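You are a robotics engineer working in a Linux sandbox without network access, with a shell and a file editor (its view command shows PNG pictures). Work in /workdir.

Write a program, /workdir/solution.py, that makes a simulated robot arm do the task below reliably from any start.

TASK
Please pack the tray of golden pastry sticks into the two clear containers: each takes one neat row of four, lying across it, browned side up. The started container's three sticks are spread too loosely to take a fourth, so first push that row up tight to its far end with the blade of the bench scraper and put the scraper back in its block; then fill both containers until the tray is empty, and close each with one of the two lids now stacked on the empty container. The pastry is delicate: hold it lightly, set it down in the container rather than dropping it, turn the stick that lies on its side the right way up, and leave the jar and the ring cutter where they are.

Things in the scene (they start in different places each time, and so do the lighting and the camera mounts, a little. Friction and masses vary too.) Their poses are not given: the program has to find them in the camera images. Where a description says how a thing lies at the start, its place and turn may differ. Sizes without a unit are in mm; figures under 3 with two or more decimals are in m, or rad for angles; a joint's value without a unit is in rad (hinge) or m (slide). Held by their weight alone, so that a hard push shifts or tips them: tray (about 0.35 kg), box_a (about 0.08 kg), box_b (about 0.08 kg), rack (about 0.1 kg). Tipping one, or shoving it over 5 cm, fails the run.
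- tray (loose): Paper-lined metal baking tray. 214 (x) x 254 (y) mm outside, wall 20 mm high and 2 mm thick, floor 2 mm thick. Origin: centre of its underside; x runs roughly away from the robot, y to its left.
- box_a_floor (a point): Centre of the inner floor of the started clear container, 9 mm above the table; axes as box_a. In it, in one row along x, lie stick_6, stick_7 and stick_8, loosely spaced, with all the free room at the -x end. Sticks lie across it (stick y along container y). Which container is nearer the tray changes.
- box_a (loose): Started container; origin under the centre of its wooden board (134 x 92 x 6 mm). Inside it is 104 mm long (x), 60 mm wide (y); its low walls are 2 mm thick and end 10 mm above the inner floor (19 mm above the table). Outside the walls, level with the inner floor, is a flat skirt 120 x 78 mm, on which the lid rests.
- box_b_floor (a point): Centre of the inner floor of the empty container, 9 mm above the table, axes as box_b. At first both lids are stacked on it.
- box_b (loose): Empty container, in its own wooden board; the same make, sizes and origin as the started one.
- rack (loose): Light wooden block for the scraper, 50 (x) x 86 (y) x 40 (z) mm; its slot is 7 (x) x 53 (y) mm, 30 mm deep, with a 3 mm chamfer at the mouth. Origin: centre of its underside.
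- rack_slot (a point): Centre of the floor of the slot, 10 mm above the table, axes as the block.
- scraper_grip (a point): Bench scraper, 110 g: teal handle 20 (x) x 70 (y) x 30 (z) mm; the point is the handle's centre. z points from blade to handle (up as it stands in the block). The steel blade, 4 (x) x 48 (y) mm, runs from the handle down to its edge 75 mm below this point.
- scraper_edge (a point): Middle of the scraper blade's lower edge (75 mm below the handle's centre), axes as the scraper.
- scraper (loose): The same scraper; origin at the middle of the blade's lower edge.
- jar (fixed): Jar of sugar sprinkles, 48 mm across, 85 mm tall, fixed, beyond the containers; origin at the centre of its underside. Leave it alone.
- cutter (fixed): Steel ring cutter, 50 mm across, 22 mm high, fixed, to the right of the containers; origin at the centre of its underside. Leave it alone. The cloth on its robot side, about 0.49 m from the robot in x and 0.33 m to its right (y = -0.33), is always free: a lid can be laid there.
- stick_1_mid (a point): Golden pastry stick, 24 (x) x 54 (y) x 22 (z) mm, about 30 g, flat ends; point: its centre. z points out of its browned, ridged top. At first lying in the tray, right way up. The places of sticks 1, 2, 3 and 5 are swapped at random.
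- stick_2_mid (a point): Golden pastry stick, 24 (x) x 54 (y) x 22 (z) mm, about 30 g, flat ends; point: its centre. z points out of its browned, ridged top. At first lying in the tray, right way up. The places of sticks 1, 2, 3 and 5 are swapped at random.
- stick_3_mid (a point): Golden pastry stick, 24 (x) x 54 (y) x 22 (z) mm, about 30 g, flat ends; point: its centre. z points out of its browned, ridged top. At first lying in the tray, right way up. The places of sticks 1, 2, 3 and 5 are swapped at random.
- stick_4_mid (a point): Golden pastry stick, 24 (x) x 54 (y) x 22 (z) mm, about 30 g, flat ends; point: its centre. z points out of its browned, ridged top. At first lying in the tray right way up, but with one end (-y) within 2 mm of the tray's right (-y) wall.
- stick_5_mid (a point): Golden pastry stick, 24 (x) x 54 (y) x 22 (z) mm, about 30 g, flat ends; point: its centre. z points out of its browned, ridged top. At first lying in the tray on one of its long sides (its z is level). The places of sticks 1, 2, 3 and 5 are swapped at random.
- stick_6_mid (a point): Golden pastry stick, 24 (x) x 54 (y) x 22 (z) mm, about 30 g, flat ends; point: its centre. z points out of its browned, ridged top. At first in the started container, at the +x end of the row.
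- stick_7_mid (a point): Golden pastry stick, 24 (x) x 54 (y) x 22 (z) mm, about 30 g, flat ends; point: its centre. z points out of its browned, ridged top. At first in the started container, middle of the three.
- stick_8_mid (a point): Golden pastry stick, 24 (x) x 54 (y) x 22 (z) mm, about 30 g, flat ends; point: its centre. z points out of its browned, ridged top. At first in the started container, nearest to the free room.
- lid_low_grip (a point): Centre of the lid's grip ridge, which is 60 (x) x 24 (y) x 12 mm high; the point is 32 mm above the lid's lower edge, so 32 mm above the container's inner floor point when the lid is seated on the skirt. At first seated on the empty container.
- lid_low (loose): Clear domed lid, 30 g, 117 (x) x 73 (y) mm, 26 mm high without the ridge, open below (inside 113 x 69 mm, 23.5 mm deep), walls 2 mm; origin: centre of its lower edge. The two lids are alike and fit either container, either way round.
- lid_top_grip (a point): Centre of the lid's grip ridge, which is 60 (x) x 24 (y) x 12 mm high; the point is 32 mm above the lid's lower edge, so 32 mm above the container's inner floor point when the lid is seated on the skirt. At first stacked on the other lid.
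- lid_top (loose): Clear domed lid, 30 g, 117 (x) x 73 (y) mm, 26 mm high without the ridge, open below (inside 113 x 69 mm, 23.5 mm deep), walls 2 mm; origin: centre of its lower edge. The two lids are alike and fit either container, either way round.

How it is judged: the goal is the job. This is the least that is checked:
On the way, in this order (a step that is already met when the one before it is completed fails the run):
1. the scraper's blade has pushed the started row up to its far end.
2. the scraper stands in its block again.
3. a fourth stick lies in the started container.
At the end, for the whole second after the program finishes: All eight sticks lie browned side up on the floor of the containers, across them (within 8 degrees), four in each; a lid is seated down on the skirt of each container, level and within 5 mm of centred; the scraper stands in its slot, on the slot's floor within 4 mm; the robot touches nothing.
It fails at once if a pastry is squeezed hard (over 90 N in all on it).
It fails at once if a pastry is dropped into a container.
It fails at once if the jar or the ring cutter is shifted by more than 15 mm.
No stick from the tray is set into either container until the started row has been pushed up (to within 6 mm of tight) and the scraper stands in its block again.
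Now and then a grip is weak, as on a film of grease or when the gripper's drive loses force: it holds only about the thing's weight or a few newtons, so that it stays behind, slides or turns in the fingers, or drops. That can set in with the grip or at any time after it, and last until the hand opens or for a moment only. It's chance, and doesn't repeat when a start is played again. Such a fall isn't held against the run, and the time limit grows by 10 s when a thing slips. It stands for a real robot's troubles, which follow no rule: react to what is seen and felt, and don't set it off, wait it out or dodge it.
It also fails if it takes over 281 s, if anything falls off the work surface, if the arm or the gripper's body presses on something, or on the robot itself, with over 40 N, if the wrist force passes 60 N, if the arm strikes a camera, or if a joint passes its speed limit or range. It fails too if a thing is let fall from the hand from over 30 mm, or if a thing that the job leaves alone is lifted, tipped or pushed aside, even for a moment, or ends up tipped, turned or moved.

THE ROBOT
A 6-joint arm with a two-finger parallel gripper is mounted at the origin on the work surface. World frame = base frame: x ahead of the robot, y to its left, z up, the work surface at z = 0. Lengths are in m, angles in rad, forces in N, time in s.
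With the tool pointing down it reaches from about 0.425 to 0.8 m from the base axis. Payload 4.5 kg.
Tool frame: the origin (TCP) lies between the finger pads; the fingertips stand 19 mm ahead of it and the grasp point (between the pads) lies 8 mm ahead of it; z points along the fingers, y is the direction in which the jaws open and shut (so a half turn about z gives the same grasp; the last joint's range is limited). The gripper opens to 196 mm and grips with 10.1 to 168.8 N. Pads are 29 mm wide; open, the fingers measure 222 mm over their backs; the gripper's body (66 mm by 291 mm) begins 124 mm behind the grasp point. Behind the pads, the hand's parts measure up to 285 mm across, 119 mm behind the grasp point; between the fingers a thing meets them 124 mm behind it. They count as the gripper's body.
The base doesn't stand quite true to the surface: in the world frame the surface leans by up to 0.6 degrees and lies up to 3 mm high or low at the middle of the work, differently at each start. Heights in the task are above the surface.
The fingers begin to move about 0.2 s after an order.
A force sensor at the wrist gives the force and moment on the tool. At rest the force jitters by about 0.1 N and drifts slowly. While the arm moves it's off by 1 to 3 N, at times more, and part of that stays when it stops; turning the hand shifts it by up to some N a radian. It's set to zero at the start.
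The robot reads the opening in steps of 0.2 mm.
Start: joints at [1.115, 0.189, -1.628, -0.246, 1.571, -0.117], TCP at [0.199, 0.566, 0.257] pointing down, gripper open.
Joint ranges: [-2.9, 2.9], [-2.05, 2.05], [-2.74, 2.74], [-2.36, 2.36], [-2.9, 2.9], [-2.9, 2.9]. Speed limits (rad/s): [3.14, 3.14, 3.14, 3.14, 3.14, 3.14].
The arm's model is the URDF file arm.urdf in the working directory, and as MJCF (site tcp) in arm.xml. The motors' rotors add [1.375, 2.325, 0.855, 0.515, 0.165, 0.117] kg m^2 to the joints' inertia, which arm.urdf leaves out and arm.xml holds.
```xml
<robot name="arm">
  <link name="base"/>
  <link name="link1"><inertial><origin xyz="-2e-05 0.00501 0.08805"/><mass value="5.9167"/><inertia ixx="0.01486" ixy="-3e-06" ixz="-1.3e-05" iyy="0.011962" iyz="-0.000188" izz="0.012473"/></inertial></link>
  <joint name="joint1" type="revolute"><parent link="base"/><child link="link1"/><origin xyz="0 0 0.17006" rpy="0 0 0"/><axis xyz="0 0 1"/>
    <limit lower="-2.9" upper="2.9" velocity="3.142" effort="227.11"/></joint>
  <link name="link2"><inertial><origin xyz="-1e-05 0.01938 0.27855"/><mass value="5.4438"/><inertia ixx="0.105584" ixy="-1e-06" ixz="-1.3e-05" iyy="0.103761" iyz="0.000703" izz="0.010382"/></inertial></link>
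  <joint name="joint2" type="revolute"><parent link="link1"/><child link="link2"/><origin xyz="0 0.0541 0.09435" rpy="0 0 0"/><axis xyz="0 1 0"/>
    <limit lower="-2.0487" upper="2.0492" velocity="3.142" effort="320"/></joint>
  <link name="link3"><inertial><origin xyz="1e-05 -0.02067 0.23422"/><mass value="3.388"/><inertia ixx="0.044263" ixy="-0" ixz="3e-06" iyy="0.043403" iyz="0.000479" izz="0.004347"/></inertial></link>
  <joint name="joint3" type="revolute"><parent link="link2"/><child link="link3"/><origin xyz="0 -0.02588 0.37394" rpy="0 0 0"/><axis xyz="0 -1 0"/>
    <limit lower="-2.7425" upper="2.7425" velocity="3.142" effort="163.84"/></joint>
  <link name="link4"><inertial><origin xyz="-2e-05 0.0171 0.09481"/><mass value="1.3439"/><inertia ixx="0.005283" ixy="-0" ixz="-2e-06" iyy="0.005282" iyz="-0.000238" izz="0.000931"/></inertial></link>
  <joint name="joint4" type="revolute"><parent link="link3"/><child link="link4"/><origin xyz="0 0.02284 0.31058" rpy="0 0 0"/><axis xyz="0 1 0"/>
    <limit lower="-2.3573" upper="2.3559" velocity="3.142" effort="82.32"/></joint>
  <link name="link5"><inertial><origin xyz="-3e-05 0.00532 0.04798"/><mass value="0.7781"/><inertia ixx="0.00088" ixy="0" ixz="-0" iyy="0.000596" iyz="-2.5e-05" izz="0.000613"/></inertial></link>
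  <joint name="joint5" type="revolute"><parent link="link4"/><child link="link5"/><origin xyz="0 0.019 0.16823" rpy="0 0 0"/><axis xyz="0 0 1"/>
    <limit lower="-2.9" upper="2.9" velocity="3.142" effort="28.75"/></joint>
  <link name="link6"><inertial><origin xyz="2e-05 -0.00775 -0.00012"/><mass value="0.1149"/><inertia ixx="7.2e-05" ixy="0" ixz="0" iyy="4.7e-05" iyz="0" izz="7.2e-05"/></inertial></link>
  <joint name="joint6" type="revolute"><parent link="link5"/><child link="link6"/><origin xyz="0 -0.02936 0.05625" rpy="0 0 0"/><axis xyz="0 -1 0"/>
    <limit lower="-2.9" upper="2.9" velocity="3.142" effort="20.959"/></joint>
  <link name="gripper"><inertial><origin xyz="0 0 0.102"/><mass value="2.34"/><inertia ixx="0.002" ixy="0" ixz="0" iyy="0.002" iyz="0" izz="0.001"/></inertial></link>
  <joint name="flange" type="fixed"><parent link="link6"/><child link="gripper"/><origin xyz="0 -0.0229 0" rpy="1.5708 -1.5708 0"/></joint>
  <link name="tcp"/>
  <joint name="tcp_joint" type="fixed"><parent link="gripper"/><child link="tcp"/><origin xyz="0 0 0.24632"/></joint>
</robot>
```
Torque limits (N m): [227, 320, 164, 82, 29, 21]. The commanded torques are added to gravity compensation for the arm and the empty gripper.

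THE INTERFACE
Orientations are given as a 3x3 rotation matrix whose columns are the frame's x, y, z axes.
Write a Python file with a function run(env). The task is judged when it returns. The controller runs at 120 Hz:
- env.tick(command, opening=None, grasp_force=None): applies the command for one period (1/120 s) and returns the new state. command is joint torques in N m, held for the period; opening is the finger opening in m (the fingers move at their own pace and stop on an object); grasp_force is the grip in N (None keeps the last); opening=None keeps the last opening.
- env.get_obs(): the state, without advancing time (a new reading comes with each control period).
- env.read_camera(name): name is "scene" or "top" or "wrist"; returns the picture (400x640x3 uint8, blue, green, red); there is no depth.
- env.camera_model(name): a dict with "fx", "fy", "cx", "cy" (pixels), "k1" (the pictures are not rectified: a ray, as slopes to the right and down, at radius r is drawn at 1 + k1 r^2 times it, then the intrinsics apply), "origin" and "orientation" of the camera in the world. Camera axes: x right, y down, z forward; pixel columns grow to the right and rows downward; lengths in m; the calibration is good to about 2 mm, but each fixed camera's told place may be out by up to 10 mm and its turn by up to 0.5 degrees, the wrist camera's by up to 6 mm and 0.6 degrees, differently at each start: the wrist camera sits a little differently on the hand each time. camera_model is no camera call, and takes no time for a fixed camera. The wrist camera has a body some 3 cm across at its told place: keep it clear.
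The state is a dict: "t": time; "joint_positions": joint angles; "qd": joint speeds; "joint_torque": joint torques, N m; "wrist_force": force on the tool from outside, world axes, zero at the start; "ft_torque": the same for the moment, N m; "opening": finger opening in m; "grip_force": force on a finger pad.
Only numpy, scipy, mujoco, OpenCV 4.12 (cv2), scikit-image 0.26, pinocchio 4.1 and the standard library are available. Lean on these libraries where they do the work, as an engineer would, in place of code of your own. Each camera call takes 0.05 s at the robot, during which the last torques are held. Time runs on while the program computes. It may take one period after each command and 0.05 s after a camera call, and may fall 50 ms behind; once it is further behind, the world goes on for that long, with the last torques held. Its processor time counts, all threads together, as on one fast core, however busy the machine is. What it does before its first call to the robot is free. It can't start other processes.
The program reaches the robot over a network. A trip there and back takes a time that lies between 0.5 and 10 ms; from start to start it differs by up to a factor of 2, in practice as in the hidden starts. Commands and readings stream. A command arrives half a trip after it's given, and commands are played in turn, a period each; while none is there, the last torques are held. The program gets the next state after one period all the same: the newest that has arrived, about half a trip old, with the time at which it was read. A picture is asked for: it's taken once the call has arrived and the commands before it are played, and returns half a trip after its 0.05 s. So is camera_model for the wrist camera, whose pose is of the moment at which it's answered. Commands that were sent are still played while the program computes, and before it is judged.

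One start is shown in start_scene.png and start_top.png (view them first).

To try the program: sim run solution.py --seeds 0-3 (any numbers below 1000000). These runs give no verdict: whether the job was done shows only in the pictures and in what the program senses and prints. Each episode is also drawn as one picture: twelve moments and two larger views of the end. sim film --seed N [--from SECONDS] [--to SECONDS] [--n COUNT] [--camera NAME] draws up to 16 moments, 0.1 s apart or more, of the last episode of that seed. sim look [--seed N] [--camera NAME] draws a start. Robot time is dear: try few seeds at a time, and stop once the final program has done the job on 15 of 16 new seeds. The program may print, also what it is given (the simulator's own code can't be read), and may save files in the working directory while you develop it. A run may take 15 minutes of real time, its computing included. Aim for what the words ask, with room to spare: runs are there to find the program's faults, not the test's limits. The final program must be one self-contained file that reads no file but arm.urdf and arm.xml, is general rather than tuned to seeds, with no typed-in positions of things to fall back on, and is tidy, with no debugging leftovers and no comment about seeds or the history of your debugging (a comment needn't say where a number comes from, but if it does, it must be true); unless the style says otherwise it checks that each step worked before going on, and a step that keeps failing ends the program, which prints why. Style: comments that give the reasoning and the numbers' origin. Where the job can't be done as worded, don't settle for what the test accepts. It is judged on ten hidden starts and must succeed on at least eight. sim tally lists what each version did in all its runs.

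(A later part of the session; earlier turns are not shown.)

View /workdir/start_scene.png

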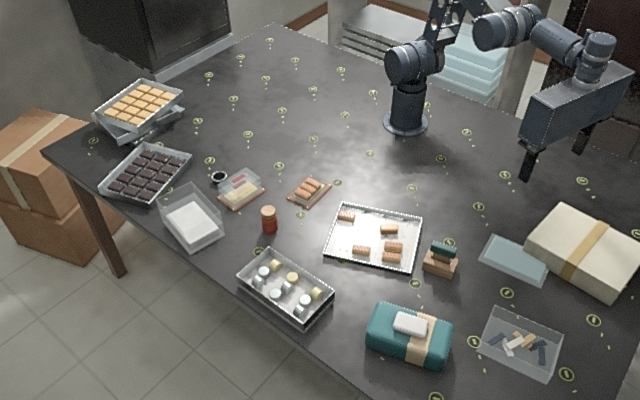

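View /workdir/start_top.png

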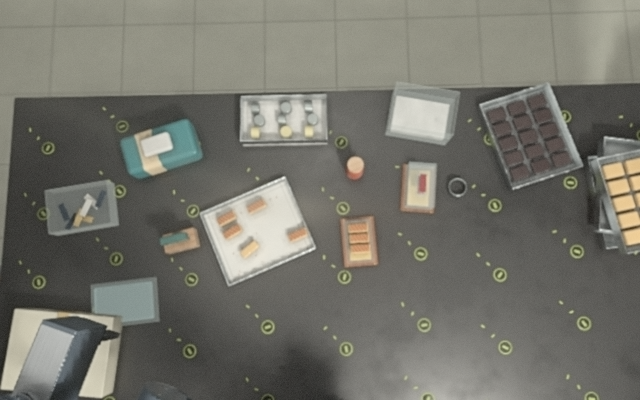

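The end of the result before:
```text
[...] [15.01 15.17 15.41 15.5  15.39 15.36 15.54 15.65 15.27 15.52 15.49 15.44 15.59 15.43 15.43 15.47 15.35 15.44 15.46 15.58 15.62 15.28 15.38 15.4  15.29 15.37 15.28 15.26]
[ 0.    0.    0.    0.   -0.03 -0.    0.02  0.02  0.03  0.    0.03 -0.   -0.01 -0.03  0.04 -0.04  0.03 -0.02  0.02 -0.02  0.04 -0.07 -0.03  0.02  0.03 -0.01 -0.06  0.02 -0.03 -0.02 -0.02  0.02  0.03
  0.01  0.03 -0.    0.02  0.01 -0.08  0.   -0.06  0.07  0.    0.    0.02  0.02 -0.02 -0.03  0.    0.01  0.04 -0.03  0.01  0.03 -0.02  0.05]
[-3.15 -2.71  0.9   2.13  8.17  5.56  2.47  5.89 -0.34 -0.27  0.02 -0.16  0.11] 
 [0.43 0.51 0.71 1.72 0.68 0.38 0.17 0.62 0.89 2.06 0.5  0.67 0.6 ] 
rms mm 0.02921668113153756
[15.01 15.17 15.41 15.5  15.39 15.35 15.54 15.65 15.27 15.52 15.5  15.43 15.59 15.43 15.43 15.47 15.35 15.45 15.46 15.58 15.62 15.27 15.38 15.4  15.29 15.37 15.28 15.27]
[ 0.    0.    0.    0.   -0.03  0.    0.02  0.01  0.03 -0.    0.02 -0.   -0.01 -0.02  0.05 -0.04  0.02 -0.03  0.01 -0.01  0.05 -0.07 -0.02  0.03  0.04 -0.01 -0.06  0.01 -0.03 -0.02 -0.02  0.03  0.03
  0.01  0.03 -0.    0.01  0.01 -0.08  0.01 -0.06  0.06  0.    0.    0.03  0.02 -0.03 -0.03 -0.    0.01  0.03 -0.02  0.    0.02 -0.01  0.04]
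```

```bash
cd /workdir; python3 - <<'EOF'
import pickle,cv2,numpy as np
D=pickle.load(open('data/p1_0.pkl','rb')); v=[x[0] for x in D['views']]
rows=[]
for i,x,y in [(2,260,95),(5,250,140),(4,260,110),(0,110,80)]:
    f=v[i].astype(np.float32); s=f[:268].reshape(-1,3); k=(s.max(1)-s.min(1)<.2*s.max(1))&(s.max(1)>40); w=s[k].mean(0); print(w); f*=w.mean()/w
    b,g,r=cv2.split(f[y:y+150,x:x+200])
    ch=[(r-b)*2+60,((r+b)/2-g)*5+128,((r+b)/2-g)/(r+g+b+30)*2000+128,(r-b)/(r+g+b+30)*600+60]
    rows.append(np.hstack([cv2.resize(np.clip(c,0,255).astype(np.uint8),None,fx=2.4,fy=2.4,interpolation=cv2.INTER_CUBIC) for c in ch]))
cv2.imwrite('m.png',np.vstack(rows))
EOF
```

View /workdir/m.png

```text
[117.48989 119.84806 124.16473]
[106.25644  108.0631   111.721214]
[ 97.05025  99.14062 102.91362]
[114.06203 115.81529 119.38055]
```

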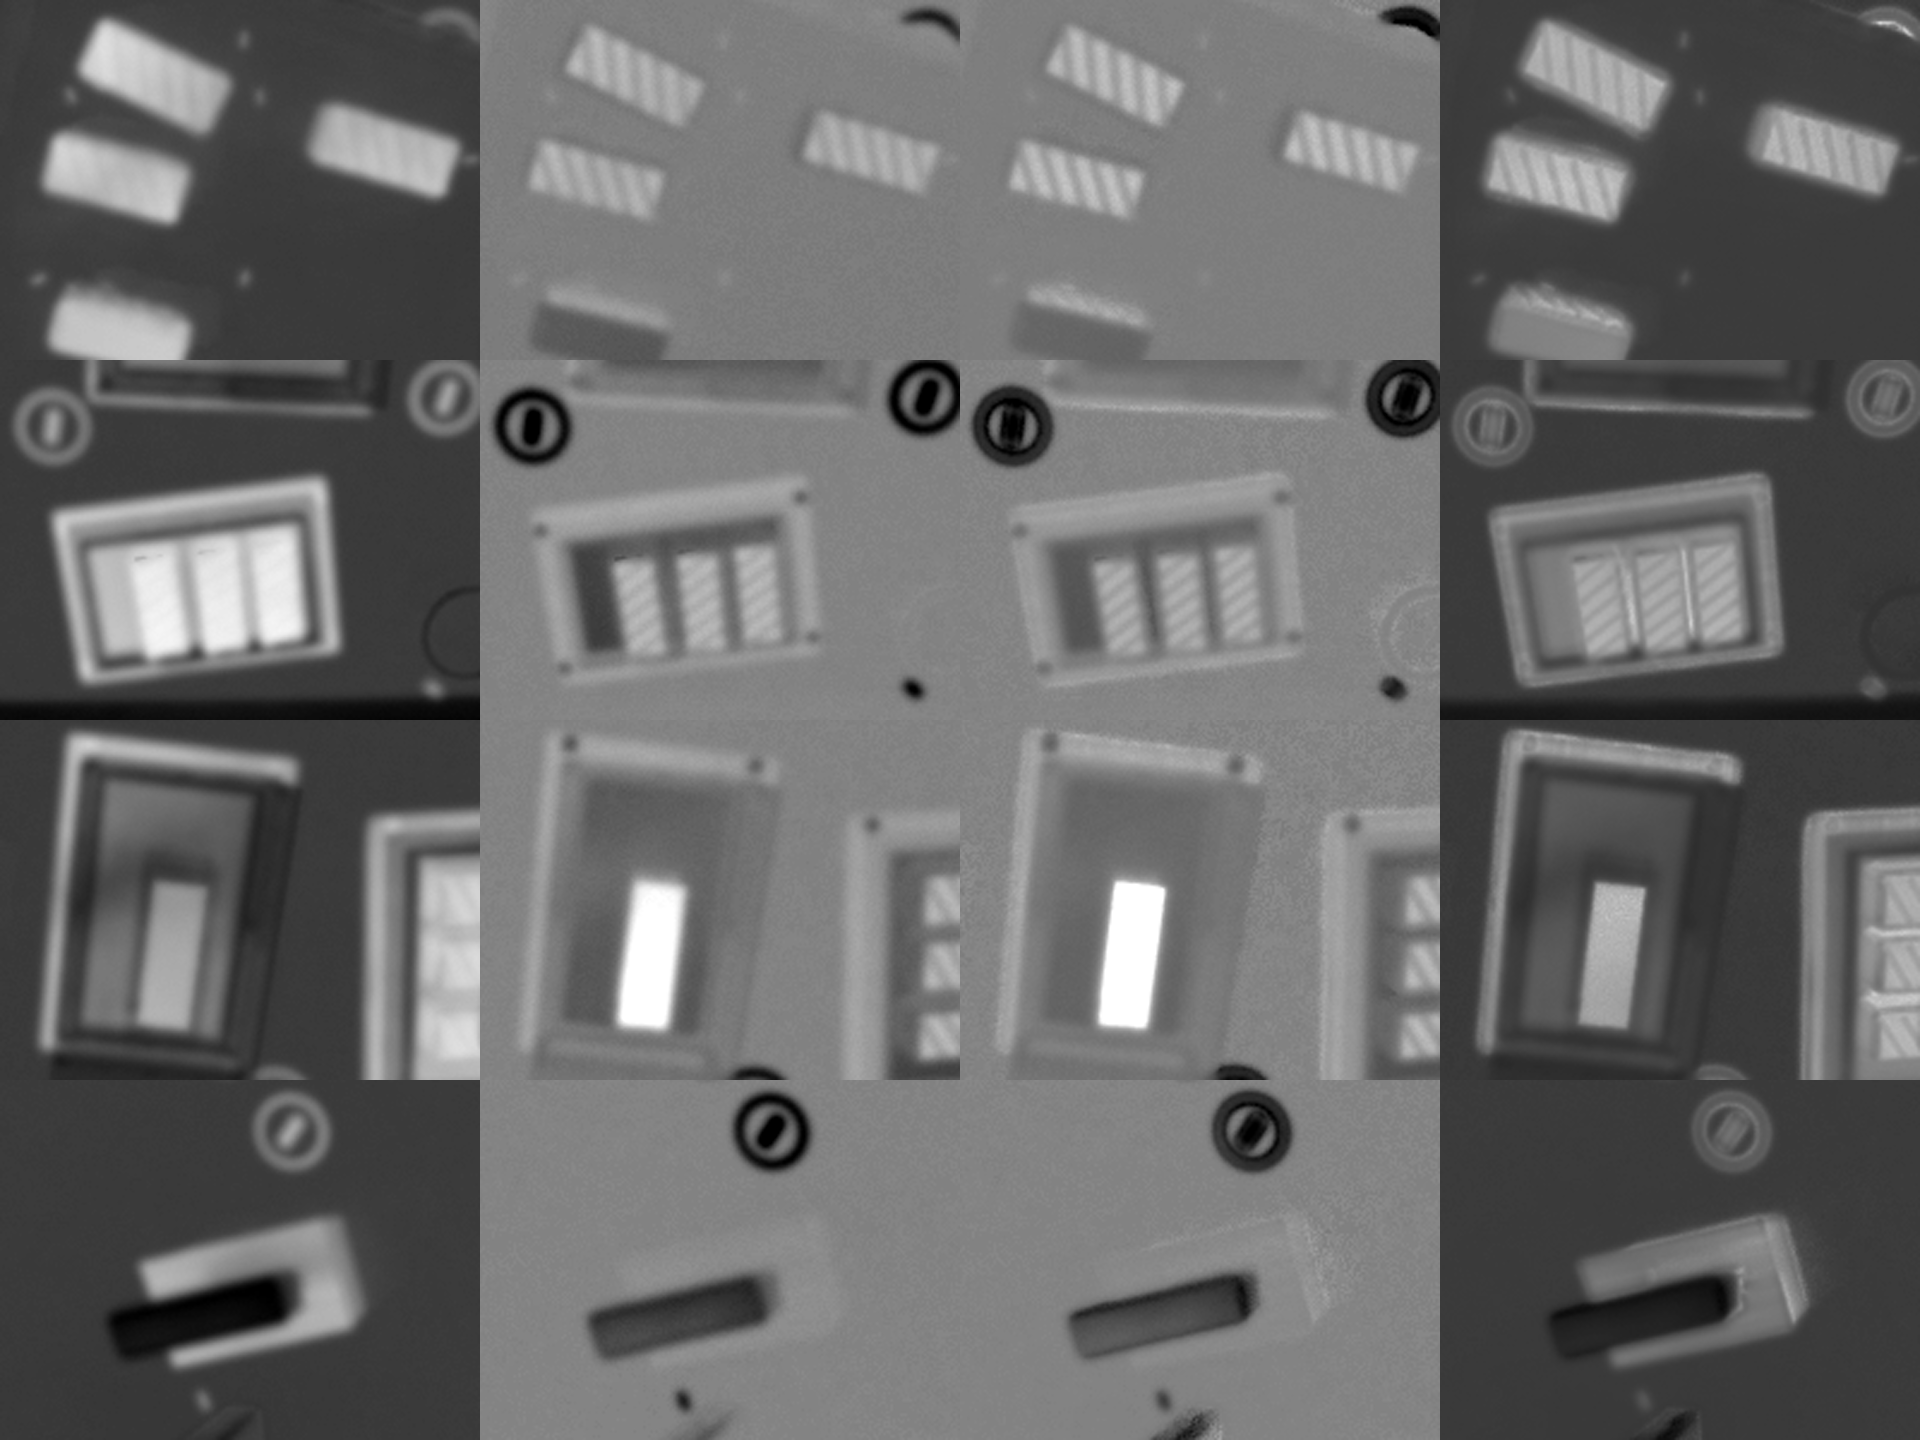

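```bash
cd /workdir; for s in $(seq 4 27); do p=$(sim look --seed $s --camera top | awk '{print $2}'); cp $p data/top_$s.png; done; python3 -c "
import cv2,numpy as np
im=[cv2.resize(cv2.imread(f'data/top_{i}.png')[130:320,130:540],None,fx=1.15,fy=1.15) for i in range(4,28)]
cv2.imwrite('m.png',np.vstack([np.hstack(im[i:i+4]) for i in range(0,24,4)]))
"
```

View /workdir/m.png

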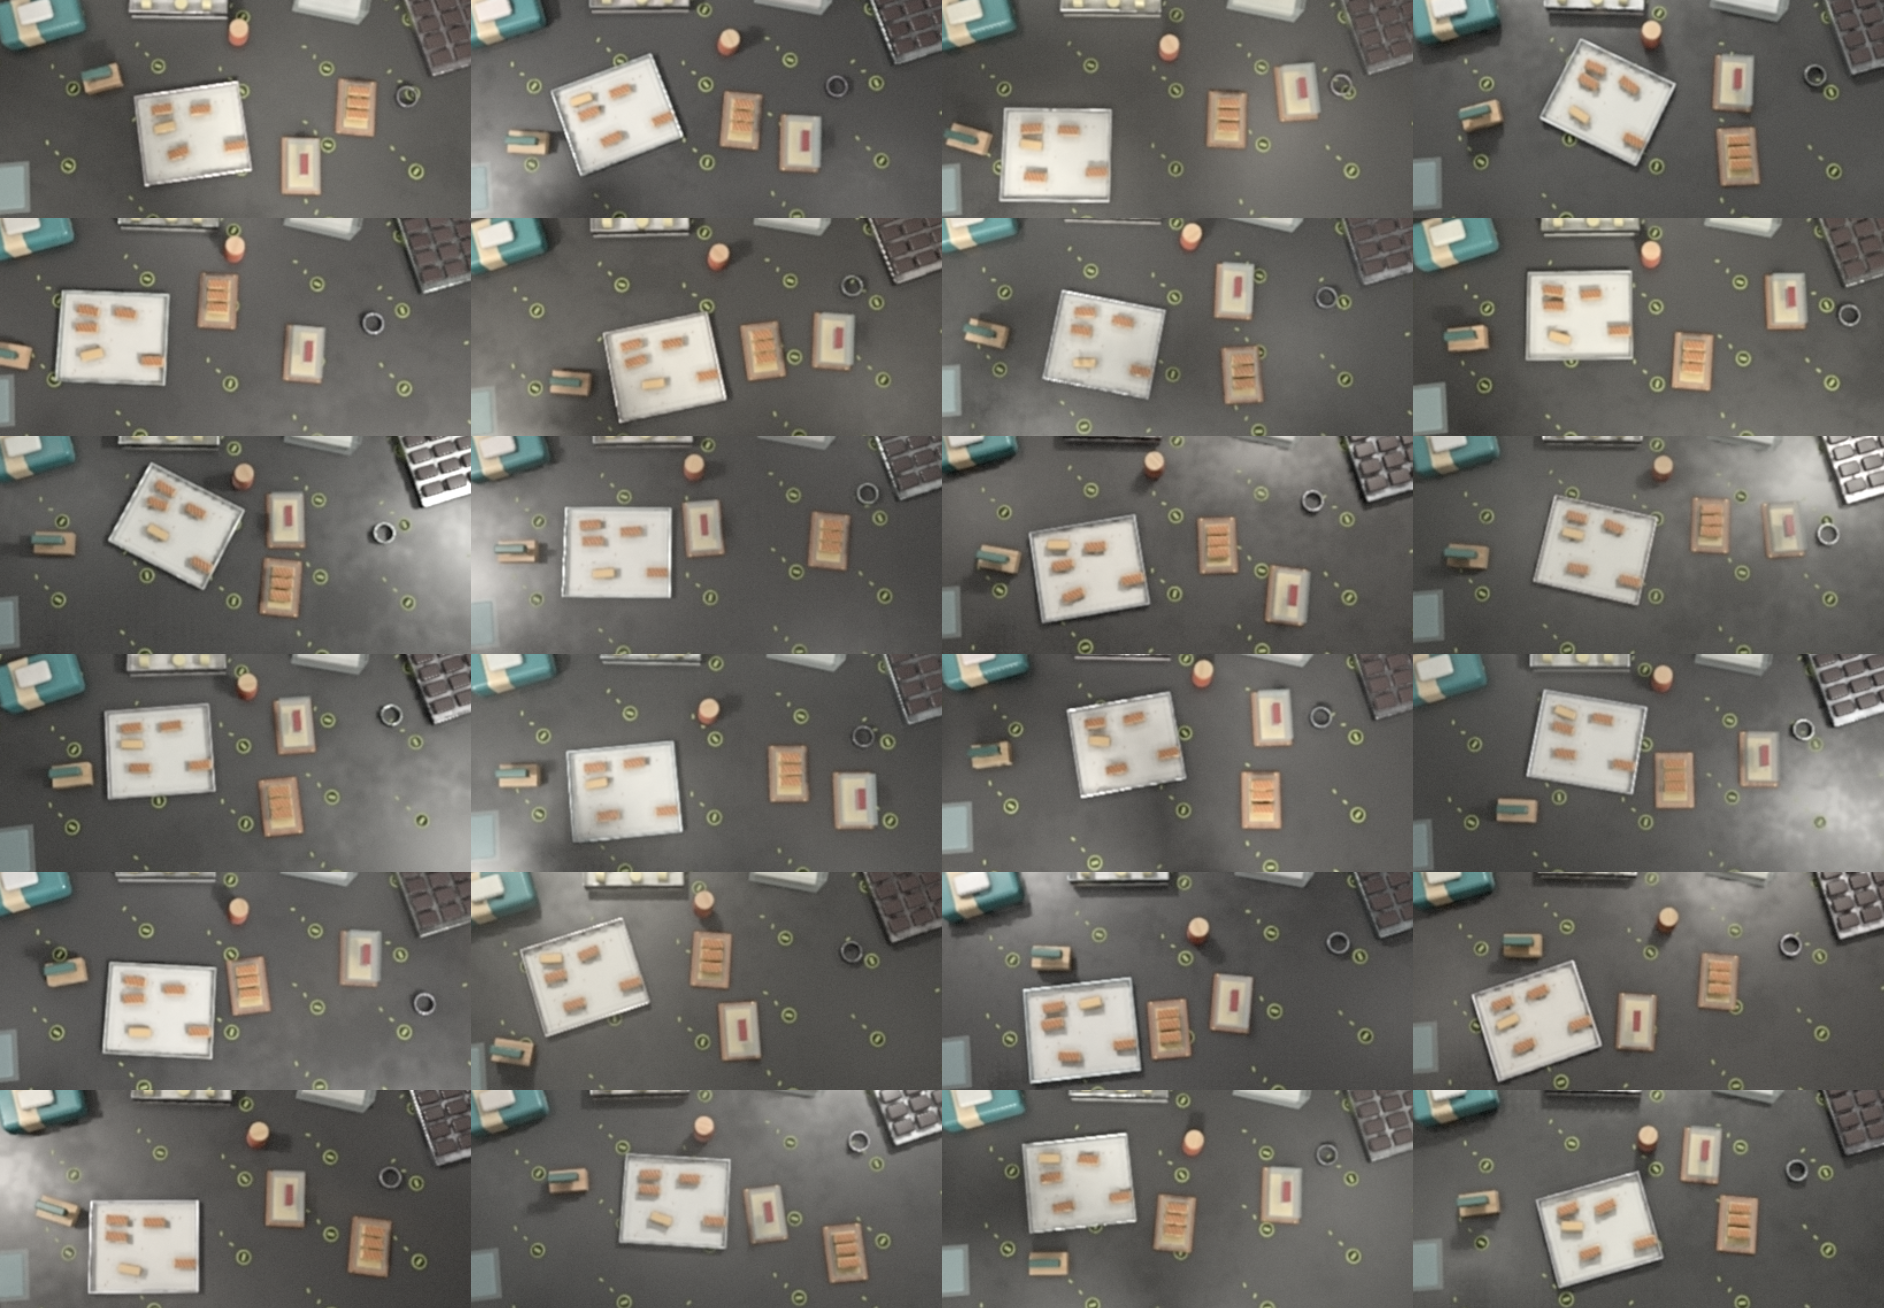

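```bash
cd /workdir; cat > dev/a_base.py <<'EOF'
"""Pack the pastry sticks into the two containers and close them.

The top camera says roughly where things are. The wrist camera, calibrated against the marks on
the table, measures each thing just before it is handled and checks the result just after.
Everything is planned in the table's frame (z = 0 on its surface), in m, rad, N and s.
"""
from dataclasses import dataclass

import cv2
import numpy as np
import pinocchio as pin
from scipy.optimize import least_squares
from scipy.spatial.transform import Rotation

cv2.setNumThreads(1)  # processor time of all threads counts as robot time

MM = 1e-3
DT = 1 / 120

# Sizes from the task description.
STICK = np.array([24, 54, 22]) * MM
TRAY = np.array([214, 254, 20]) * MM
TRAY_FLOOR = 2 * MM
BOARD = np.array([134, 92, 6]) * MM
BOX_INSIDE = np.array([104, 60]) * MM
BOX_FLOOR, BOX_RIM = 9 * MM, 19 * MM
LID = np.array([117, 73, 26]) * MM
RIDGE = np.array([60, 24, 12]) * MM
LID_HEIGHT = LID[2] + RIDGE[2]
LID_PARK = np.array([0.49, -0.33])  # the spot that the task promises to be free
RACK = np.array([50, 86, 40]) * MM
SLOT_FLOOR = 10 * MM
HANDLE = np.array([20, 70, 30]) * MM
BLADE = np.array([4, 48, 75]) * MM  # z: from the handle's centre to the edge
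JAR = np.array([48, 48, 85]) * MM
TIP = 19 * MM  # fingertips ahead of the TCP
PAD, FINGER = 29 * MM, 13 * MM  # a finger's width and thickness
OPEN = 196 * MM
REACH = (0.43, 0.79)

# Sizes of the coloured patches, measured in calibrated wrist pictures.
CRUST = np.array([20, 50, 0]) * MM  # the browned patch on a stick's top
LABEL = np.array([50, 18, 0]) * MM  # the red label on a lid's ridge


class Failed(Exception):
    """The job cannot go on."""


class Retry(Exception):
    """One attempt at a step went wrong; the step can be tried again after a fresh look."""


# ---------------------------------------------------------------------------------- geometry

def frame(position, yaw=0.0, pitch=0.0, roll=0.0):
    """4x4 pose from a position and z-y-x Euler angles."""
    pose = np.eye(4)
    pose[:3, :3] = pin.rpy.rpyToMatrix(roll, pitch, yaw)
    pose[:3, 3] = position
    return pose


def shift(x=0.0, y=0.0, z=0.0):
    return frame((x, y, z))


def hand(position, yaw=0.0, tilt=0.0):
    """Tool pose: pointing down, then tilted about the jaw axis (positive: wrist towards +x)."""
    return frame(position, yaw, tilt, np.pi)


def twist(vector):
    """4x4 pose from a translation and a rotation vector."""
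    pose = shift(*vector[:3])
    pose[:3, :3] = pin.exp3(np.array(vector[3:6], float))
    return pose


def apply(pose, points):
    return points @ pose[:3, :3].T + pose[:3, 3]


def relative(reference, pose):
    return np.linalg.inv(reference) @ pose


def yaw_of(pose):
    return np.arctan2(pose[1, 0], pose[0, 0])


def fold(angle):
    """The same line direction within +-90 degrees: things and grips repeat every half turn."""
    return (angle + np.pi / 2) % np.pi - np.pi / 2


def at_height(pose, z):
    return shift(z=z - pose[2, 3]) @ pose


def apart(a, b):
    """Horizontal distance between two poses."""
    return np.linalg.norm(a[:2, 3] - b[:2, 3])


def corners(size):
    return np.array([(x, y, z) for x in (-1, 1) for y in (-1, 1) for z in (-1, 1)]) * size / 2


def box_distance(points, centre, size):
    """Signed distance from points to an axis-aligned box, in two or three dimensions."""
    excess = np.abs(points - centre) - np.asarray(size) / 2
    return np.linalg.norm(np.maximum(excess, 0), axis=-1) + np.minimum(excess.max(-1), 0)


def solid(pose, size, step=4 * MM):
    """Points covering the top of a box that is centred on the pose."""
    x, y = np.meshgrid(*(np.linspace(-s / 2, s / 2, int(s / step) + 2) for s in size[:2]))
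    return apply(pose, np.stack([x.ravel(), y.ravel(), np.full(x.size, size[2] / 2)], 1))


# --------------------------------------------------------------------------------------- arm

class Arm:
    """Computed-torque control along straight tool paths, and the gripper."""

    # About 3.4 Hz and well damped: stable with the worst network delay in a model of the arm.
    KP, KD, KI = 450.0, 33.0, 2000.0
    # Joint friction, fitted to a slow sine sweep. The Coulomb part is adapted while moving.
    COULOMB = np.array([2.3, 5.2, 2.0, 0.94, 0.345, 0.28])
    VISCOUS = np.array([2.7, 3.0, 1.4, 0.65, 0.2, 0.17])
    ROTORS = [1.375, 2.325, 0.855, 0.515, 0.165, 0.117]
    JOINT_SPEED = 2.0  # two thirds of the limit
    BUMP = 14.0  # well above the force sensor's error in motion, far below the 40 N limit

    def __init__(self, env):
        self.env = env
        self.model = pin.buildModelFromUrdf("arm.urdf")
        self.model.armature[:] = self.ROTORS
        self.model.gravity.setZero()  # the robot compensates gravity itself
        self.data = self.model.createData()
        self.tcp = self.model.getFrameId("tcp")
        self.base = np.eye(4)  # the robot's base in the table's frame; set by the calibration
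        self.obs = env.get_obs()
        self.q, self.v = self.joints, np.zeros(6)
        self.sent = [(self.q, self.v)] * 3
        self.integral, self.friction = np.zeros(6), self.COULOMB.copy()
        self.force = np.zeros(3)
        self.opening, self.grip_force = OPEN, None
        self.held_width = None

    @property
    def joints(self):
        return np.array(self.obs["joint_positions"])

    @property
    def pose(self):
        """The commanded tool pose."""
        return self.fk(self.q)

    @property
    def measured(self):
        return self.fk(self.joints)

    def fk(self, q):
        pin.framesForwardKinematics(self.model, self.data, q)
        return self.base @ self.data.oMf[self.tcp].homogeneous

    def ik(self, pose, q, iterations):
        """Damped Newton steps from q."""
        for _ in range(iterations):
            now = self.fk(q)
            error = np.array([pose[:3, 3] - now[:3, 3], pin.log3(pose[:3, :3] @ now[:3, :3].T)])
            error = (error @ self.base[:3, :3]).ravel()
            if error @ error < 1e-14:
                break
            jac = pin.computeFrameJacobian(self.model, self.data, q, self.tcp,
                                           pin.LOCAL_WORLD_ALIGNED)
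            dq = jac.T @ np.linalg.solve(jac @ jac.T + 1e-6 * np.eye(6), error)
            q = q + dq / max(1, np.abs(dq).max() / 0.3)
        return q

    def solves(self, q, pose, margin):
        """Whether q reaches the pose, inside the joint ranges and with the elbow bent."""
        return (np.abs(self.fk(q) - pose).max() < 1e-3 and q[2] < -0.4
                and np.all(np.abs(q) < self.model.upperPositionLimit - margin))

    def can_reach(self, pose):
        bearing = np.arctan2(pose[1, 3], pose[0, 3])
        seed = np.array([bearing, 0.5, -2.0, -0.93, np.pi / 2, bearing - yaw_of(pose)])
        return self.solves(self.ik(pose, seed, 25), pose, 0.08)

    def send(self, torque):
        self.obs = self.env.tick(torque, self.opening, self.grip_force)
        self.force += 0.3 * (np.asarray(self.obs["wrist_force"]) - self.force)

    def step(self, q_next):
        """One control period towards q_next."""
        v = (q_next - self.q) / DT
        accel = (v - self.v) / DT
        self.q, self.v = q_next, v
        # A reading is about two periods older than the command: compare like with like.
        self.sent = self.sent[1:] + [(q_next, v)]
        q = self.joints
        error, v_error = self.sent[0][0] - q, self.sent[0][1] - self.obs["qd"]
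        real_error = error - np.clip(error, -6e-5, 6e-5)  # ignore the encoders' noise
        mass = pin.crba(self.model, self.data, q)
        mass = np.triu(mass) + np.triu(mass, 1).T
        self.integral = np.clip(self.integral + mass @ real_error * self.KI * DT,
                                -3 * self.COULOMB, 3 * self.COULOMB)
        # Friction is fed forward along the motion; at rest, towards the target to break stiction.
        moving = np.tanh(v / 0.004)
        self.friction = np.clip(self.friction + 600 * DT * moving * (mass @ error) * (abs(v) > 0.02),
                                0.4 * self.COULOMB, 1.8 * self.COULOMB)
        direction = moving + 0.8 * np.tanh(real_error / 4e-4) * (1 - abs(moving))
        self.send(pin.rnea(self.model, self.data, q, v, accel + self.KP * error + self.KD * v_error)
                  + self.integral + self.VISCOUS * v + self.friction * direction)

    def wait(self, seconds):
        for _ in range(round(seconds / DT)):
            self.step(self.q)

    def idle(self):
        """Leave the arm to its friction, since a torque held during computing would move it."""
        self.integral[:] = 0
        self.send(np.zeros(6))

    def halt(self):
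        """Give up the motion and hold the place where the arm really is."""
        self.q, self.v = self.joints, np.zeros(6)
        self.sent = [(self.q, self.v)] * 3
        self.integral[:] = 0
        self.wait(0.15)

    def dropped(self):
        """Whether the fingers have closed on past the thing they held."""
        return self.held_width is not None and self.obs["opening"] < self.held_width - 6 * MM

    def move(self, goal, speed=0.3, guarded=True):
        """Minimum-jerk straight move at the given mean speed; raises Retry on a bump."""
        def coordinates(pose):
            roll, pitch, yaw = pin.rpy.matrixToRpy(pose[:3, :3] @ np.diag([1.0, -1, -1]))
            return np.r_[pose[:3, 3], yaw, pitch, roll + np.pi]

        # Euler angles are interpolated, so that the hand never turns through its back.
        start = coordinates(self.pose)
        span = coordinates(goal) - start

        def along(u):
            c = start + u * span
            return frame(c[:3], *c[3:])

        distance = np.linalg.norm(span[:3])
        if distance < 0.05 * MM and np.abs(span[3:]).max() < 1e-3:
            return
        path = [self.q]
        for u in np.linspace(0, 1, 13)[1:]:
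            path.append(self.ik(along(u), path[-1], 8))
            if not self.solves(path[-1], along(u), 0.03):
                raise Retry("the way to %s is out of reach" % np.round(goal[:3, 3], 3))
        turn = 12 * np.abs(np.diff(path, axis=0)).max()
        # A minimum-jerk move peaks at 1.875 times its mean speed and 5.8 d / t^2 (1.7 m/s^2 here).
        duration = max(distance / speed, 1.875 * turn / self.JOINT_SPEED,
                       np.sqrt(5.8 * distance / 1.7), np.sqrt(5.8 * turn / 8), 0.25)
        bias = self.force.copy()
        for u in np.linspace(0, 1, int(duration / DT) + 1)[1:]:
            self.step(self.ik(along(u ** 3 * (10 - 15 * u + 6 * u * u)), self.q, 3))
            if guarded and np.linalg.norm(self.force - bias) > self.BUMP:
                self.halt()
                raise Retry("the hand bumped into something")

    def rise(self, z, speed=0.3):
        """Straight up to at least z. Unguarded, because it is also the way out of a contact."""
        if self.pose[2, 3] < z:
            self.move(at_height(self.pose, z), speed, guarded=False)

    def touch_down(self, lowest):
        """Sink slowly until something bears 3 N; returns the TCP's height then, or None."""
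        self.wait(0.15)
        pose, bias, speed = self.pose, self.force[2], 0.0
        while pose[2, 3] > lowest:
            speed = min(speed + 0.1 * DT, 0.012)
            pose[2, 3] -= speed * DT
            self.step(self.ik(pose, self.q, 3))
            if self.force[2] - bias > 3.0:
                height = self.measured[2, 3]
                self.halt()
                return height
        self.wait(0.1)
        return None

    def set_fingers(self, opening, force=None):
        """Order an opening and wait until the fingers have got there or have stopped."""
        self.opening, self.grip_force = opening, force
        recent = []
        for tick in range(round(2.0 / DT)):
            self.step(self.q)
            recent = recent[-11:] + [self.obs["opening"]]
            # They only start 0.2 s after the order.
            if abs(recent[-1] - opening) < 1 * MM or (tick * DT > 0.4 and np.ptp(recent) < 0.3 * MM):
                break

    def grip(self, width, force):
        """Close on a thing of the given width; raises Retry if something else is felt."""
        self.set_fingers(0.0, force)
        if abs(self.obs["opening"] - width) > 3 * MM:
            felt = self.obs["opening"]
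            self.release(max(felt, width) + 8 * MM)
            raise Retry("the fingers closed to %.1f mm instead of %.0f" % (felt / MM, width / MM))
        self.held_width = self.obs["opening"]

    def release(self, opening):
        self.held_width = None
        self.set_fingers(opening)

EOF
cat > dev/b_vision.py <<'EOF'

# ------------------------------------------------------------------------------------ vision

class View:
    """One picture with its camera's pose, and the colour channels that things stand out in."""

    HAND_ROW = 266  # the gripper's body hides the wrist picture from about this row down

    def __init__(self, image, lens, camera, tool=None, opening=None):
        self.lens, self.camera, self.tool = lens, camera, tool
        self.visible = np.ones(image.shape[:2], np.uint8)
        if tool is not None:
            self.visible[self.HAND_ROW:] = 0
            for side in (-1, 1):
                finger = corners(np.array([PAD + 3 * MM, FINGER + 3 * MM, 0.12]))
                finger += (0, side * (opening + FINGER + 2 * MM) / 2, TIP + MM - 0.06)
                outline = self.project(apply(tool, finger)).round().astype(np.int32)
                cv2.fillConvexPoly(self.visible, cv2.convexHull(outline), 0)
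        # The table and the tray are grey, which gives the colour of the light.
        sample = image[:self.HAND_ROW:4, ::4].reshape(-1, 3).astype(float)
        grey = sample[(np.ptp(sample, axis=1) < 0.2 * sample.max(1)) & (sample.max(1) > 40)].mean(0)
        blue, green, red = cv2.split(image * (grey.mean() / grey).astype(np.float32))
        # Differences rather than ratios: blur mixes them linearly, so that edges stay in place.
        self.bright = (red + green + blue) / 3
        self.warm = red - blue  # pastry and wood
        self.brown = (red + blue) / 2 - green  # crust and label; negative on dough and table marks
        self.teal = green - red

    def project(self, points):
        local = apply(np.linalg.inv(self.camera), points)
        slope = local[..., :2] / np.maximum(local[..., 2:], 0.01)
        # Far outside the picture the distortion polynomial would fold back into it.
        slope *= 1 + self.lens["k1"] * np.minimum((slope ** 2).sum(-1, keepdims=True), 3.0)
        return slope * (self.lens["fx"], self.lens["fy"]) + (self.lens["cx"], self.lens["cy"])

    def rays(self, pixels):
        drawn = (pixels - (self.lens["cx"], self.lens["cy"])) / (self.lens["fx"], self.lens["fy"])
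        slope = drawn
        for _ in range(6):
            slope = drawn / (1 + self.lens["k1"] * (slope ** 2).sum(-1, keepdims=True))
        return np.concatenate([slope, np.ones_like(slope[..., :1])], -1)

    @staticmethod
    def sample(channel, pixels):
        pixels = np.atleast_3d(pixels.T).T.astype(np.float32)
        return cv2.remap(channel, pixels[..., 0], pixels[..., 1], cv2.INTER_LINEAR)

    def sees(self, pixels):
        return self.sample(self.visible.astype(np.float32), pixels) > 0.99

    def colour(self, channel, points):
        """Median of a channel over the visible ones of some points; nan if none is."""
        pixels = self.project(points)
        values = self.sample(getattr(self, channel), pixels)[self.sees(pixels)]
        return np.median(values) if len(values) else np.nan


def ramp(values, low, high):
    return np.clip((values - low) / (high - low), 0, 1).astype(np.float32)


def search(view, likeness, size, centre, extent, yaws, step=1.5 * MM, rim=4 * MM, least=0.4):
    """Find level rectangles that are alike (1) inside and unlike (0) on a rim around them.

    Looks within +-extent of the centre, at its height. Returns poses, best first, with scores.
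    """
    radius = int((np.hypot(*size[:2]) / 2 + rim) / step) + 1
    half = (np.broadcast_to(extent, 2) / step).astype(int) + radius
    x, y = np.meshgrid(*(np.arange(-h, h + 1) * step for h in half), indexing="ij")
    grid = np.stack([x, y, 0 * x], -1) + centre
    plan = view.sample(likeness * view.visible, view.project(grid))
    offsets = np.moveaxis(np.mgrid[-radius:radius + 1, -radius:radius + 1], 0, -1) * step
    scores = []
    for yaw in yaws:
        distance = box_distance(offsets @ frame((0, 0, 0), yaw)[:2, :2], 0, size[:2])
        inside = ramp(-distance, -step / 2, step / 2)
        around = ramp(rim - distance, -step / 2, step / 2) - inside
        scores.append(cv2.matchTemplate(plan, inside / inside.sum() - around / around.sum(),
                                        cv2.TM_CCORR))
    best, best_yaw = np.max(scores, 0), np.argmax(scores, 0)
    grid = grid[radius:-radius, radius:-radius]
    found = []
    while best.max() > least and len(found) < 12:
        index = np.unravel_index(best.argmax(), best.shape)
        pose = frame(grid[index], yaws[best_yaw[index]])
        found.append((pose, best[index]))
        local = apply(np.linalg.inv(pose), grid)[..., :2]
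        best[box_distance(local, 0, size[:2]) < 0.3 * min(size[:2])] = 0
    return found


def outline(size, eye):
    """Points, with their directions, on the edges that bound a box as seen from the eye."""
    points, directions = [], []
    for axis in range(3):
        if size[axis] == 0:
            continue
        a, b = (axis + 1) % 3, (axis + 2) % 3
        count = int(np.clip(size[axis] / (2 * MM), 6, 40))
        for sign_a in (-1, 1):
            for sign_b in (-1, 1):
                if (sign_a * eye[a] > size[a] / 2) != (sign_b * eye[b] > size[b] / 2):
                    edge = np.zeros((count, 3))
                    # Corners are rounded by blur, so the last 2.5 mm are left out.
                    edge[:, axis] = np.linspace(-1, 1, count) * (size[axis] / 2 - 2.5 * MM)
                    edge[:, a], edge[:, b] = sign_a * size[a] / 2, sign_b * size[b] / 2
                    points.append(edge)
                    directions.append(np.tile(np.eye(3)[axis], (count, 1)))
    return np.vstack(points), np.vstack(directions)


def find_edges(view, channel, pose, size, reach):
    """For points on a box's outline: the nearby place where the channel falls off outwards."""
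    points, directions = outline(size, relative(pose, view.camera)[:3, 3])
    pixels = view.project(apply(pose, points))
    normals = (view.project(apply(pose, points + MM * directions)) - pixels)[:, ::-1] * (1, -1)
    normals /= np.linalg.norm(normals, axis=1, keepdims=True) + 1e-9
    normals *= np.sign((normals * (pixels - view.project(pose[:3, 3]))).sum(1))[:, None]
    offsets = np.arange(-reach - 2, reach + 2.1, 0.5)
    lines = pixels[:, None] + normals[:, None] * offsets[:, None]
    profile = view.sample(getattr(view, channel), lines)
    fall = profile[:, :-6] - profile[:, 6:]  # over three pixels, the width of the colour blur
    offsets = offsets[3:-3]
    peak = 1 + np.argmax((fall * (1 - 0.4 * (offsets / reach) ** 2))[:, 1:-1], 1)
    before, at, after = (fall[np.arange(len(fall)), peak + k] for k in (-1, 0, 1))
    fine = np.clip(0.5 * (before - after) / np.minimum(before - 2 * at + after, -1e-6), -2, 2)
    targets = pixels + normals * (offsets[peak] + 0.5 * fine)[:, None]
    seen = view.sees(np.stack([pixels - 2 * normals, pixels + 2 * normals], 1)).all(1)
    clear = at > max(4.0, 0.3 * np.median(at[seen])) if seen.any() else seen
    return points[seen], normals[seen], targets[seen], clear[seen]


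LYING = (10 * MM, 10 * MM, 0, 0, 0, 0.2)  # a thing on a known support: only x, y and yaw are free
FREE = (10 * MM, 10 * MM, 10 * MM, 0.3, 0.3, 0.2)


def fit(views, channel, pose, size, freedom=LYING, reaches=(5, 3, 2, 2)):
    """Refine a box's pose on its outline in one or more views.

    freedom: how far the given pose may be out, along and about its own axes.
    Returns the pose and the share of the visible outline that lies within a pixel of an edge.
    """
    freedom, x = np.array(freedom), np.zeros(6)
    for reach in reaches:
        edges = [find_edges(v, channel, pose @ twist(x * freedom), size, reach) for v in views]
        clear = np.concatenate([edge[3] for edge in edges])
        if clear.sum() < 12:
            return pose, 0.0

        def misses(x):
            moved = pose @ twist(x * freedom)
            return np.concatenate([((v.project(apply(moved, points)) - targets) * normals).sum(1)
                                   for v, (points, normals, targets, _) in zip(views, edges)])

        miss = misses(x)
        jac = np.stack([(misses(x + 1e-3 * e) - miss) / 1e-3 for e in np.eye(6)], 1)
        dx = np.zeros(6)
        for _ in range(4):  # reweighted least squares, with a Cauchy loss against stray edges
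            weight = clear / (1 + ((miss + jac @ dx) / (0.3 * reach)) ** 2)
            dx = -np.linalg.solve(jac.T * weight @ jac + np.eye(6), jac.T * weight @ miss + x)
        x = x + dx
    return pose @ twist(x * freedom), np.mean(clear & (np.abs(misses(x)) < 1))


def on_table(camera, rays):
    """Where camera rays meet the plane z = 0."""
    rays = rays @ camera[:3, :3].T
    return camera[:2, 3] - rays[..., :2] * camera[2, 3] / rays[..., 2:]


def circle_centre(points):
    return np.linalg.lstsq(np.c_[2 * points, np.ones(len(points))], (points ** 2).sum(1),
                           rcond=None)[0][:2]


def find_rings(view):
    """Camera rays to the centre line of each whole green ring printed on the table."""
    mask = ((view.brown < -9) & (view.teal > 0) & (view.visible > 0)).astype(np.uint8)
    rings = []
    for contour in cv2.findContours(mask, cv2.RETR_EXTERNAL, cv2.CHAIN_APPROX_NONE)[0]:
        if len(contour) < 30:
            continue
        border = contour[np.linspace(0, len(contour), 32, endpoint=False).astype(int), 0]
        flat = on_table(view.camera, view.rays(border))
        radii = np.linalg.norm(flat - circle_centre(flat), axis=1)
        if radii.std() > 0.9 * MM or not 12 * MM < radii.mean() < 25 * MM:  # they measure 17 mm
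            continue
        centre = np.array(cv2.fitEllipse(contour)[0])
        spokes = centre + (border - centre)[:, None] * np.linspace(0.66, 1.2, 20)[:, None]
        weight = view.sample(-view.brown, spokes)
        weight = np.maximum(weight - 0.4 * weight.max(1, keepdims=True), 1e-6)[..., None]
        rings.append(view.rays((spokes * weight).sum(1) / weight.sum(1)))
    return rings


def calibrate(views, mount):
    """The camera's mount and the table's plane that put each ring in one place in all views.

    Returns the mount, the base's pose on the table, and the worst standard error of a position.
    """
    sightings, places, labels = [], [], []
    for view in views:
        for rays in find_rings(view):
            place = circle_centre(on_table(view.camera, rays))
            # Rings are over 100 mm apart, the told calibration is out by under 20 mm.
            same = [i for i, known in enumerate(places) if np.linalg.norm(known - place) < 0.04]
            labels.append(same[0] if same else len(places))
            places += [] if same else [place]
            sightings.append((view.tool, rays))
    labels = np.array(labels)
    if len(labels) - len(places) < 8:
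        return mount, np.eye(4), np.inf
    middle = np.mean(places, 0)
    # The task's tolerances as priors: mount (6), table height (1) and lean (2).
    prior = np.array([4 * MM] * 3 + [0.007] * 3 + [3 * MM, 0.007, 0.007])

    def unpack(x):
        x = x * prior
        table = shift(*middle, x[6]) @ twist([0, 0, 0, x[7], x[8], 0]) @ shift(*-middle)
        return mount @ twist(x[:6]), np.linalg.inv(table)

    def residuals(x):
        trial, base = unpack(x)
        seen = np.array([circle_centre(on_table(base @ tool @ trial, rays))
                         for tool, rays in sightings])
        means = np.array([seen[labels == i].mean(0) for i in range(len(places))])
        return np.r_[(seen - means[labels]).ravel() / (0.1 * MM), x / 2]

    result = least_squares(residuals, np.zeros(9), ftol=1e-3)
    result = least_squares(residuals, result.x, loss="soft_l1", ftol=1e-4)
    errors = np.sqrt(np.diag(np.linalg.inv(result.jac.T @ result.jac))) * prior
    return *unpack(result.x), errors[[0, 1, 2, 6]].max()

EOF
cat > dev/meas.py <<'EOF'
import pickle,time,sys
exec(open('dev/a_base.py').read()+open('dev/b_vision.py').read())
np.set_printoptions(precision=2,suppress=True,linewidth=200)
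D=pickle.load(open('data/p1_0.pkl','rb')); c,T0=D['wrist']
W=np.eye(4); W[:3,:3]=c['orientation']; W[:3,3]=c['origin']; X0=np.linalg.inv(T0)@W
t=time.process_time()
V=[View(im,c,A@X0,A,.196) for im,A,B in D['views']]; print(time.process_time()-t)
X,base,err=calibrate(V,X0); print(time.process_time()-t,err*1000,(X-X0)[:3,3]*1000,X)
V=[View(im,c,base@A@X,base@A,.196) for im,A,B in D['views']]
def dims(views,ch,pose,size,fr=(.01,.01,.01,0,0,.2),idx=(0,1)):
    size=size.copy()
    for it in range(6):
        pose,q=fit(views,ch,pose,size,fr,(4,3,2) if it==0 else (2,))
        R=[];J=[]
        for v in views:
            p,n,t,cl=find_edges(v,ch,pose,size,2)
            m=lambda s:((v.project(apply(pose,p*np.where(size>0,s/(size+1e-12),1)))-t)*n).sum(1)[cl]
            r=m(size); R.append(r); J.append(np.stack([(m(size+1e-4*np.eye(3)[i])-r)/1e-4 for i in idx],1))
        R=np.concatenate(R);J=np.vstack(J);w=1/(1+(R/.5)**2)
        size[list(idx)]-=np.linalg.solve(J.T*w@J,J.T*w@R)
    print(ch,pose[:3,3]*1000,np.degrees(yaw_of(pose)).round(1),size*1000,round(q,2),'single:',[ (np.round((fit([v],ch,pose,size)[0]-pose)[:2,3]*1000,1)).tolist() for v in views]); return pose
t=time.process_time()
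F=search(V[1],ramp(V[1].brown,0,10),CRUST,(.58,.08,.024),.13,np.radians(np.arange(-90,90,7.5))); print(time.process_time()-t)
for p,s in F:
    print(s); P=dims([V[i] for i in (0,1,2,3,7,8,9)],'brown',p,CRUST); print([V[1].colour(ch,solid(P,CRUST*.7)) for ch in('warm','brown','teal','bright')])
    dims([V[i] for i in (1,2,8)],'warm',at_height(P,.013),STICK,LYING)
F=search(V[5],ramp(V[5].brown,0,10),CRUST,(.55,-.25,.031),.1,np.radians(np.arange(-90,90,7.5)))
for p,s in F:
    print(s); dims([V[i] for i in (3,4,5,6,7)],'brown',p,CRUST)
F=search(V[5],ramp(V[5].brown,20,35),LABEL,(.58,-.17,.07),.1,np.radians(np.arange(-90,90,7.5)))
for p,s in F:
    print(s); P=dims([V[i] for i in (3,4,5,6,7,10)],'brown',p,LABEL);print([V[5].colour(ch,solid(P,LABEL*.7)) for ch in('warm','brown','teal','bright')])
F=search(V[5],ramp(V[5].warm,10,40),BOARD,(.55,-.25,.006),.1,np.radians(np.arange(-20,20,4)),3*MM,8*MM)
for p,s in F[:1]:
    print(s); P=dims([V[i] for i in (3,4,5,6,7)],'warm',at_height(p,.003),BOARD); print([V[5].colour(ch,solid(P@shift(-.045,0,.006),np.array([.006,.04,0]))) for ch in('warm','brown','teal','bright')])
F=search(V[1],V[1].bright/200,TRAY,(.58,.08,.02),.04,np.radians(np.arange(-40,40,2)),3*MM,10*MM,.2)
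for p,s in F[:1]:
    print(s); dims([V[i] for i in (1,2,3,8)],'bright',at_height(p,.01),TRAY,LYING)
F=search(V[0],ramp(V[0].teal,5,20),HANDLE,(.55,.4,.095),.1,np.radians(np.arange(-40,40,5)))
for p,s in F[:1]:
    print(s); P=dims([V[0]],'teal',at_height(p,.085),HANDLE,LYING); dims([V[0]],'warm',at_height(P,.02),RACK,LYING)
EOF
python3 dev/meas.py
```

```text
0.07948867100000001
0.17045671100000015 0.2600994978420954 [ 2.14 -3.12  1.38] [[-0.   -0.97 -0.23  0.09]
 [ 1.   -0.01  0.01 -0.02]
 [-0.01 -0.23  0.97 -0.22]
 [ 0.    0.    0.    1.  ]]
0.02380599899999991
0.6742259
brown [574.91  26.44  23.88] -16.3 [18.36 47.71  0.  ] 0.9 single: [[0.1, 0.3], [-0.1, -0.1], [0.0, 0.1], [0.1, 0.0], [-0.0, -0.2], [0.1, 0.0], [-0.1, 0.0]]
[np.float32(74.87273), np.float32(8.715501), np.float32(-45.879257), np.float32(134.26297)]
warm [574.78  26.4   13.  ] -16.2 [22.14 50.01 22.  ] 0.92 single: [[0.0, 0.1], [0.1, 0.1], [-0.2, -0.2]]
0.6622647
brown [602.36 113.32  23.87] -26.1 [18.37 47.27  0.  ] 0.9 single: [[-0.1, -0.0], [0.0, -0.0], [-0.1, -0.0], [0.1, -0.1], [0.1, -0.0], [0.0, 0.1], [-0.0, 0.3]]
[np.float32(79.46302), np.float32(8.793406), np.float32(-47.734833), np.float32(133.15184)]
warm [602.14 113.66  13.  ] -25.3 [22.41 51.92 22.  ] 0.85 single: [[-0.1, 0.0], [0.1, -0.1], [0.6, 1.4]]
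0.6476292
brown [452.38 -10.01  23.81] -17.8 [18.91 48.46  0.  ] 0.85 single: [[0.1, 0.2], [-0.1, 0.0], [0.0, 0.0], [0.1, 0.0], [-0.0, -0.2], [-0.1, -0.1], [0.4, 0.8]]
[np.float32(87.187645), np.float32(8.768185), np.float32(-52.673836), np.float32(137.21315)]
warm [451.59  -9.73  13.  ] -19.9 [20.81 51.78 22.  ] 0.74 single: [[-0.1, -0.1], [0.9, -0.7], [0.7, 0.1]]
0.6148152
brown [565.03 127.81  24.18] -15.6 [18.45 47.58  0.  ] 0.88 single: [[0.1, 0.1], [-0.0, 0.0], [-0.0, -0.1], [0.1, 0.0], [0.3, 0.1], [0.0, 0.1], [-0.1, 0.0]]
[np.float32(67.80965), np.float32(7.64918), np.float32(-41.135902), np.float32(108.911964)]
warm [564.87 128.18  13.  ] -14.9 [20.73 50.59 22.  ] 0.93 single: [[-0.0, -0.0], [0.0, -0.1], [0.1, 0.3]]
0.40266025
brown [695.85 -40.96  12.51] 36.6 [19.82 49.14  0.  ] 0.16 single: [[0.4, 1.3], [0.3, -0.5], [0.7, -0.8], [0.0, 0.0], [4.8, 2.6], [-1.0, 2.3], [-5.7, -4.3]]
[np.float32(71.46328), np.float32(21.654915), np.float32(-57.39905), np.float32(76.081345)]
warm [696.01 -48.27  13.  ] 38.3 [24.36 53.48 22.  ] 0.21 single: [[0.1, 0.3], [0.8, 1.1], [0.4, 4.9]]
0.6774068
brown [ 575.4  -161.36   32.51] 83.1 [19.41 53.68  0.  ] 0.19 single: [[-9.7, -9.8], [-0.4, -3.0], [-0.3, 0.1], [0.0, 0.0], [0.0, 0.0]]
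0.66810364
brown [ 524.99 -295.67   30.63] 3.6 [18.82 50.06  0.  ] 0.9 single: [[-0.0, 0.2], [-0.4, -0.2], [0.1, 0.0], [-0.1, -0.1], [-0.1, 0.1]]
0.6485113
brown [ 554.12 -294.19   31.38] 2.1 [18.51 49.63  0.  ] 0.81 single: [[0.0, 0.0], [0.1, -0.1], [-0.1, -0.1], [0.1, 0.3], [-0.3, 0.6]]
0.64768076
brown [ 580.73 -292.15   31.01] 2.9 [18.34 48.98  0.  ] 0.8 single: [[0.0, 0.0], [0.1, 0.1], [-0.1, 0.1], [0.1, 0.0], [-0.1, 0.4]]
0.7363403
brown [ 570.06 -160.82   73.21] -6.8 [49.06 17.02  0.  ] 0.99 single: [[0.1, 0.0], [0.1, 0.1], [-0.2, -0.1], [-0.1, -0.2], [0.0, -0.1], [0.1, 0.1]]
[np.float32(65.8324), np.float32(37.16295), np.float32(-70.105774), np.float32(123.2913)]
0.7663603
warm [ 544.94 -292.67    5.77] 3.1 [133.9   90.99   6.  ] 0.75 single: [[0.3, 0.2], [0.0, 0.0], [-0.2, -0.0], [0.0, -1.5], [0.2, -2.7]]
[np.float32(65.19038), np.float32(-12.647481), np.float32(-20.084423), np.float32(194.0999)]
0.50430804
bright [536.25  62.46  10.  ] -8.6 [212.59 254.13  20.  ] 0.16 single: [[-5.9, -1.8], [-0.1, -3.2], [-5.2, 1.3], [-0.4, 1.6]]
0.8086338
teal [535.95 435.11  85.  ] 12.8 [17.81 66.93 30.  ] 0.79 single: [[0.1, -0.4]]
warm [536.32 435.06  20.  ] 12.3 [50.89 85.55 40.  ] 0.88 single: [[0.0, 0.0]]
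```

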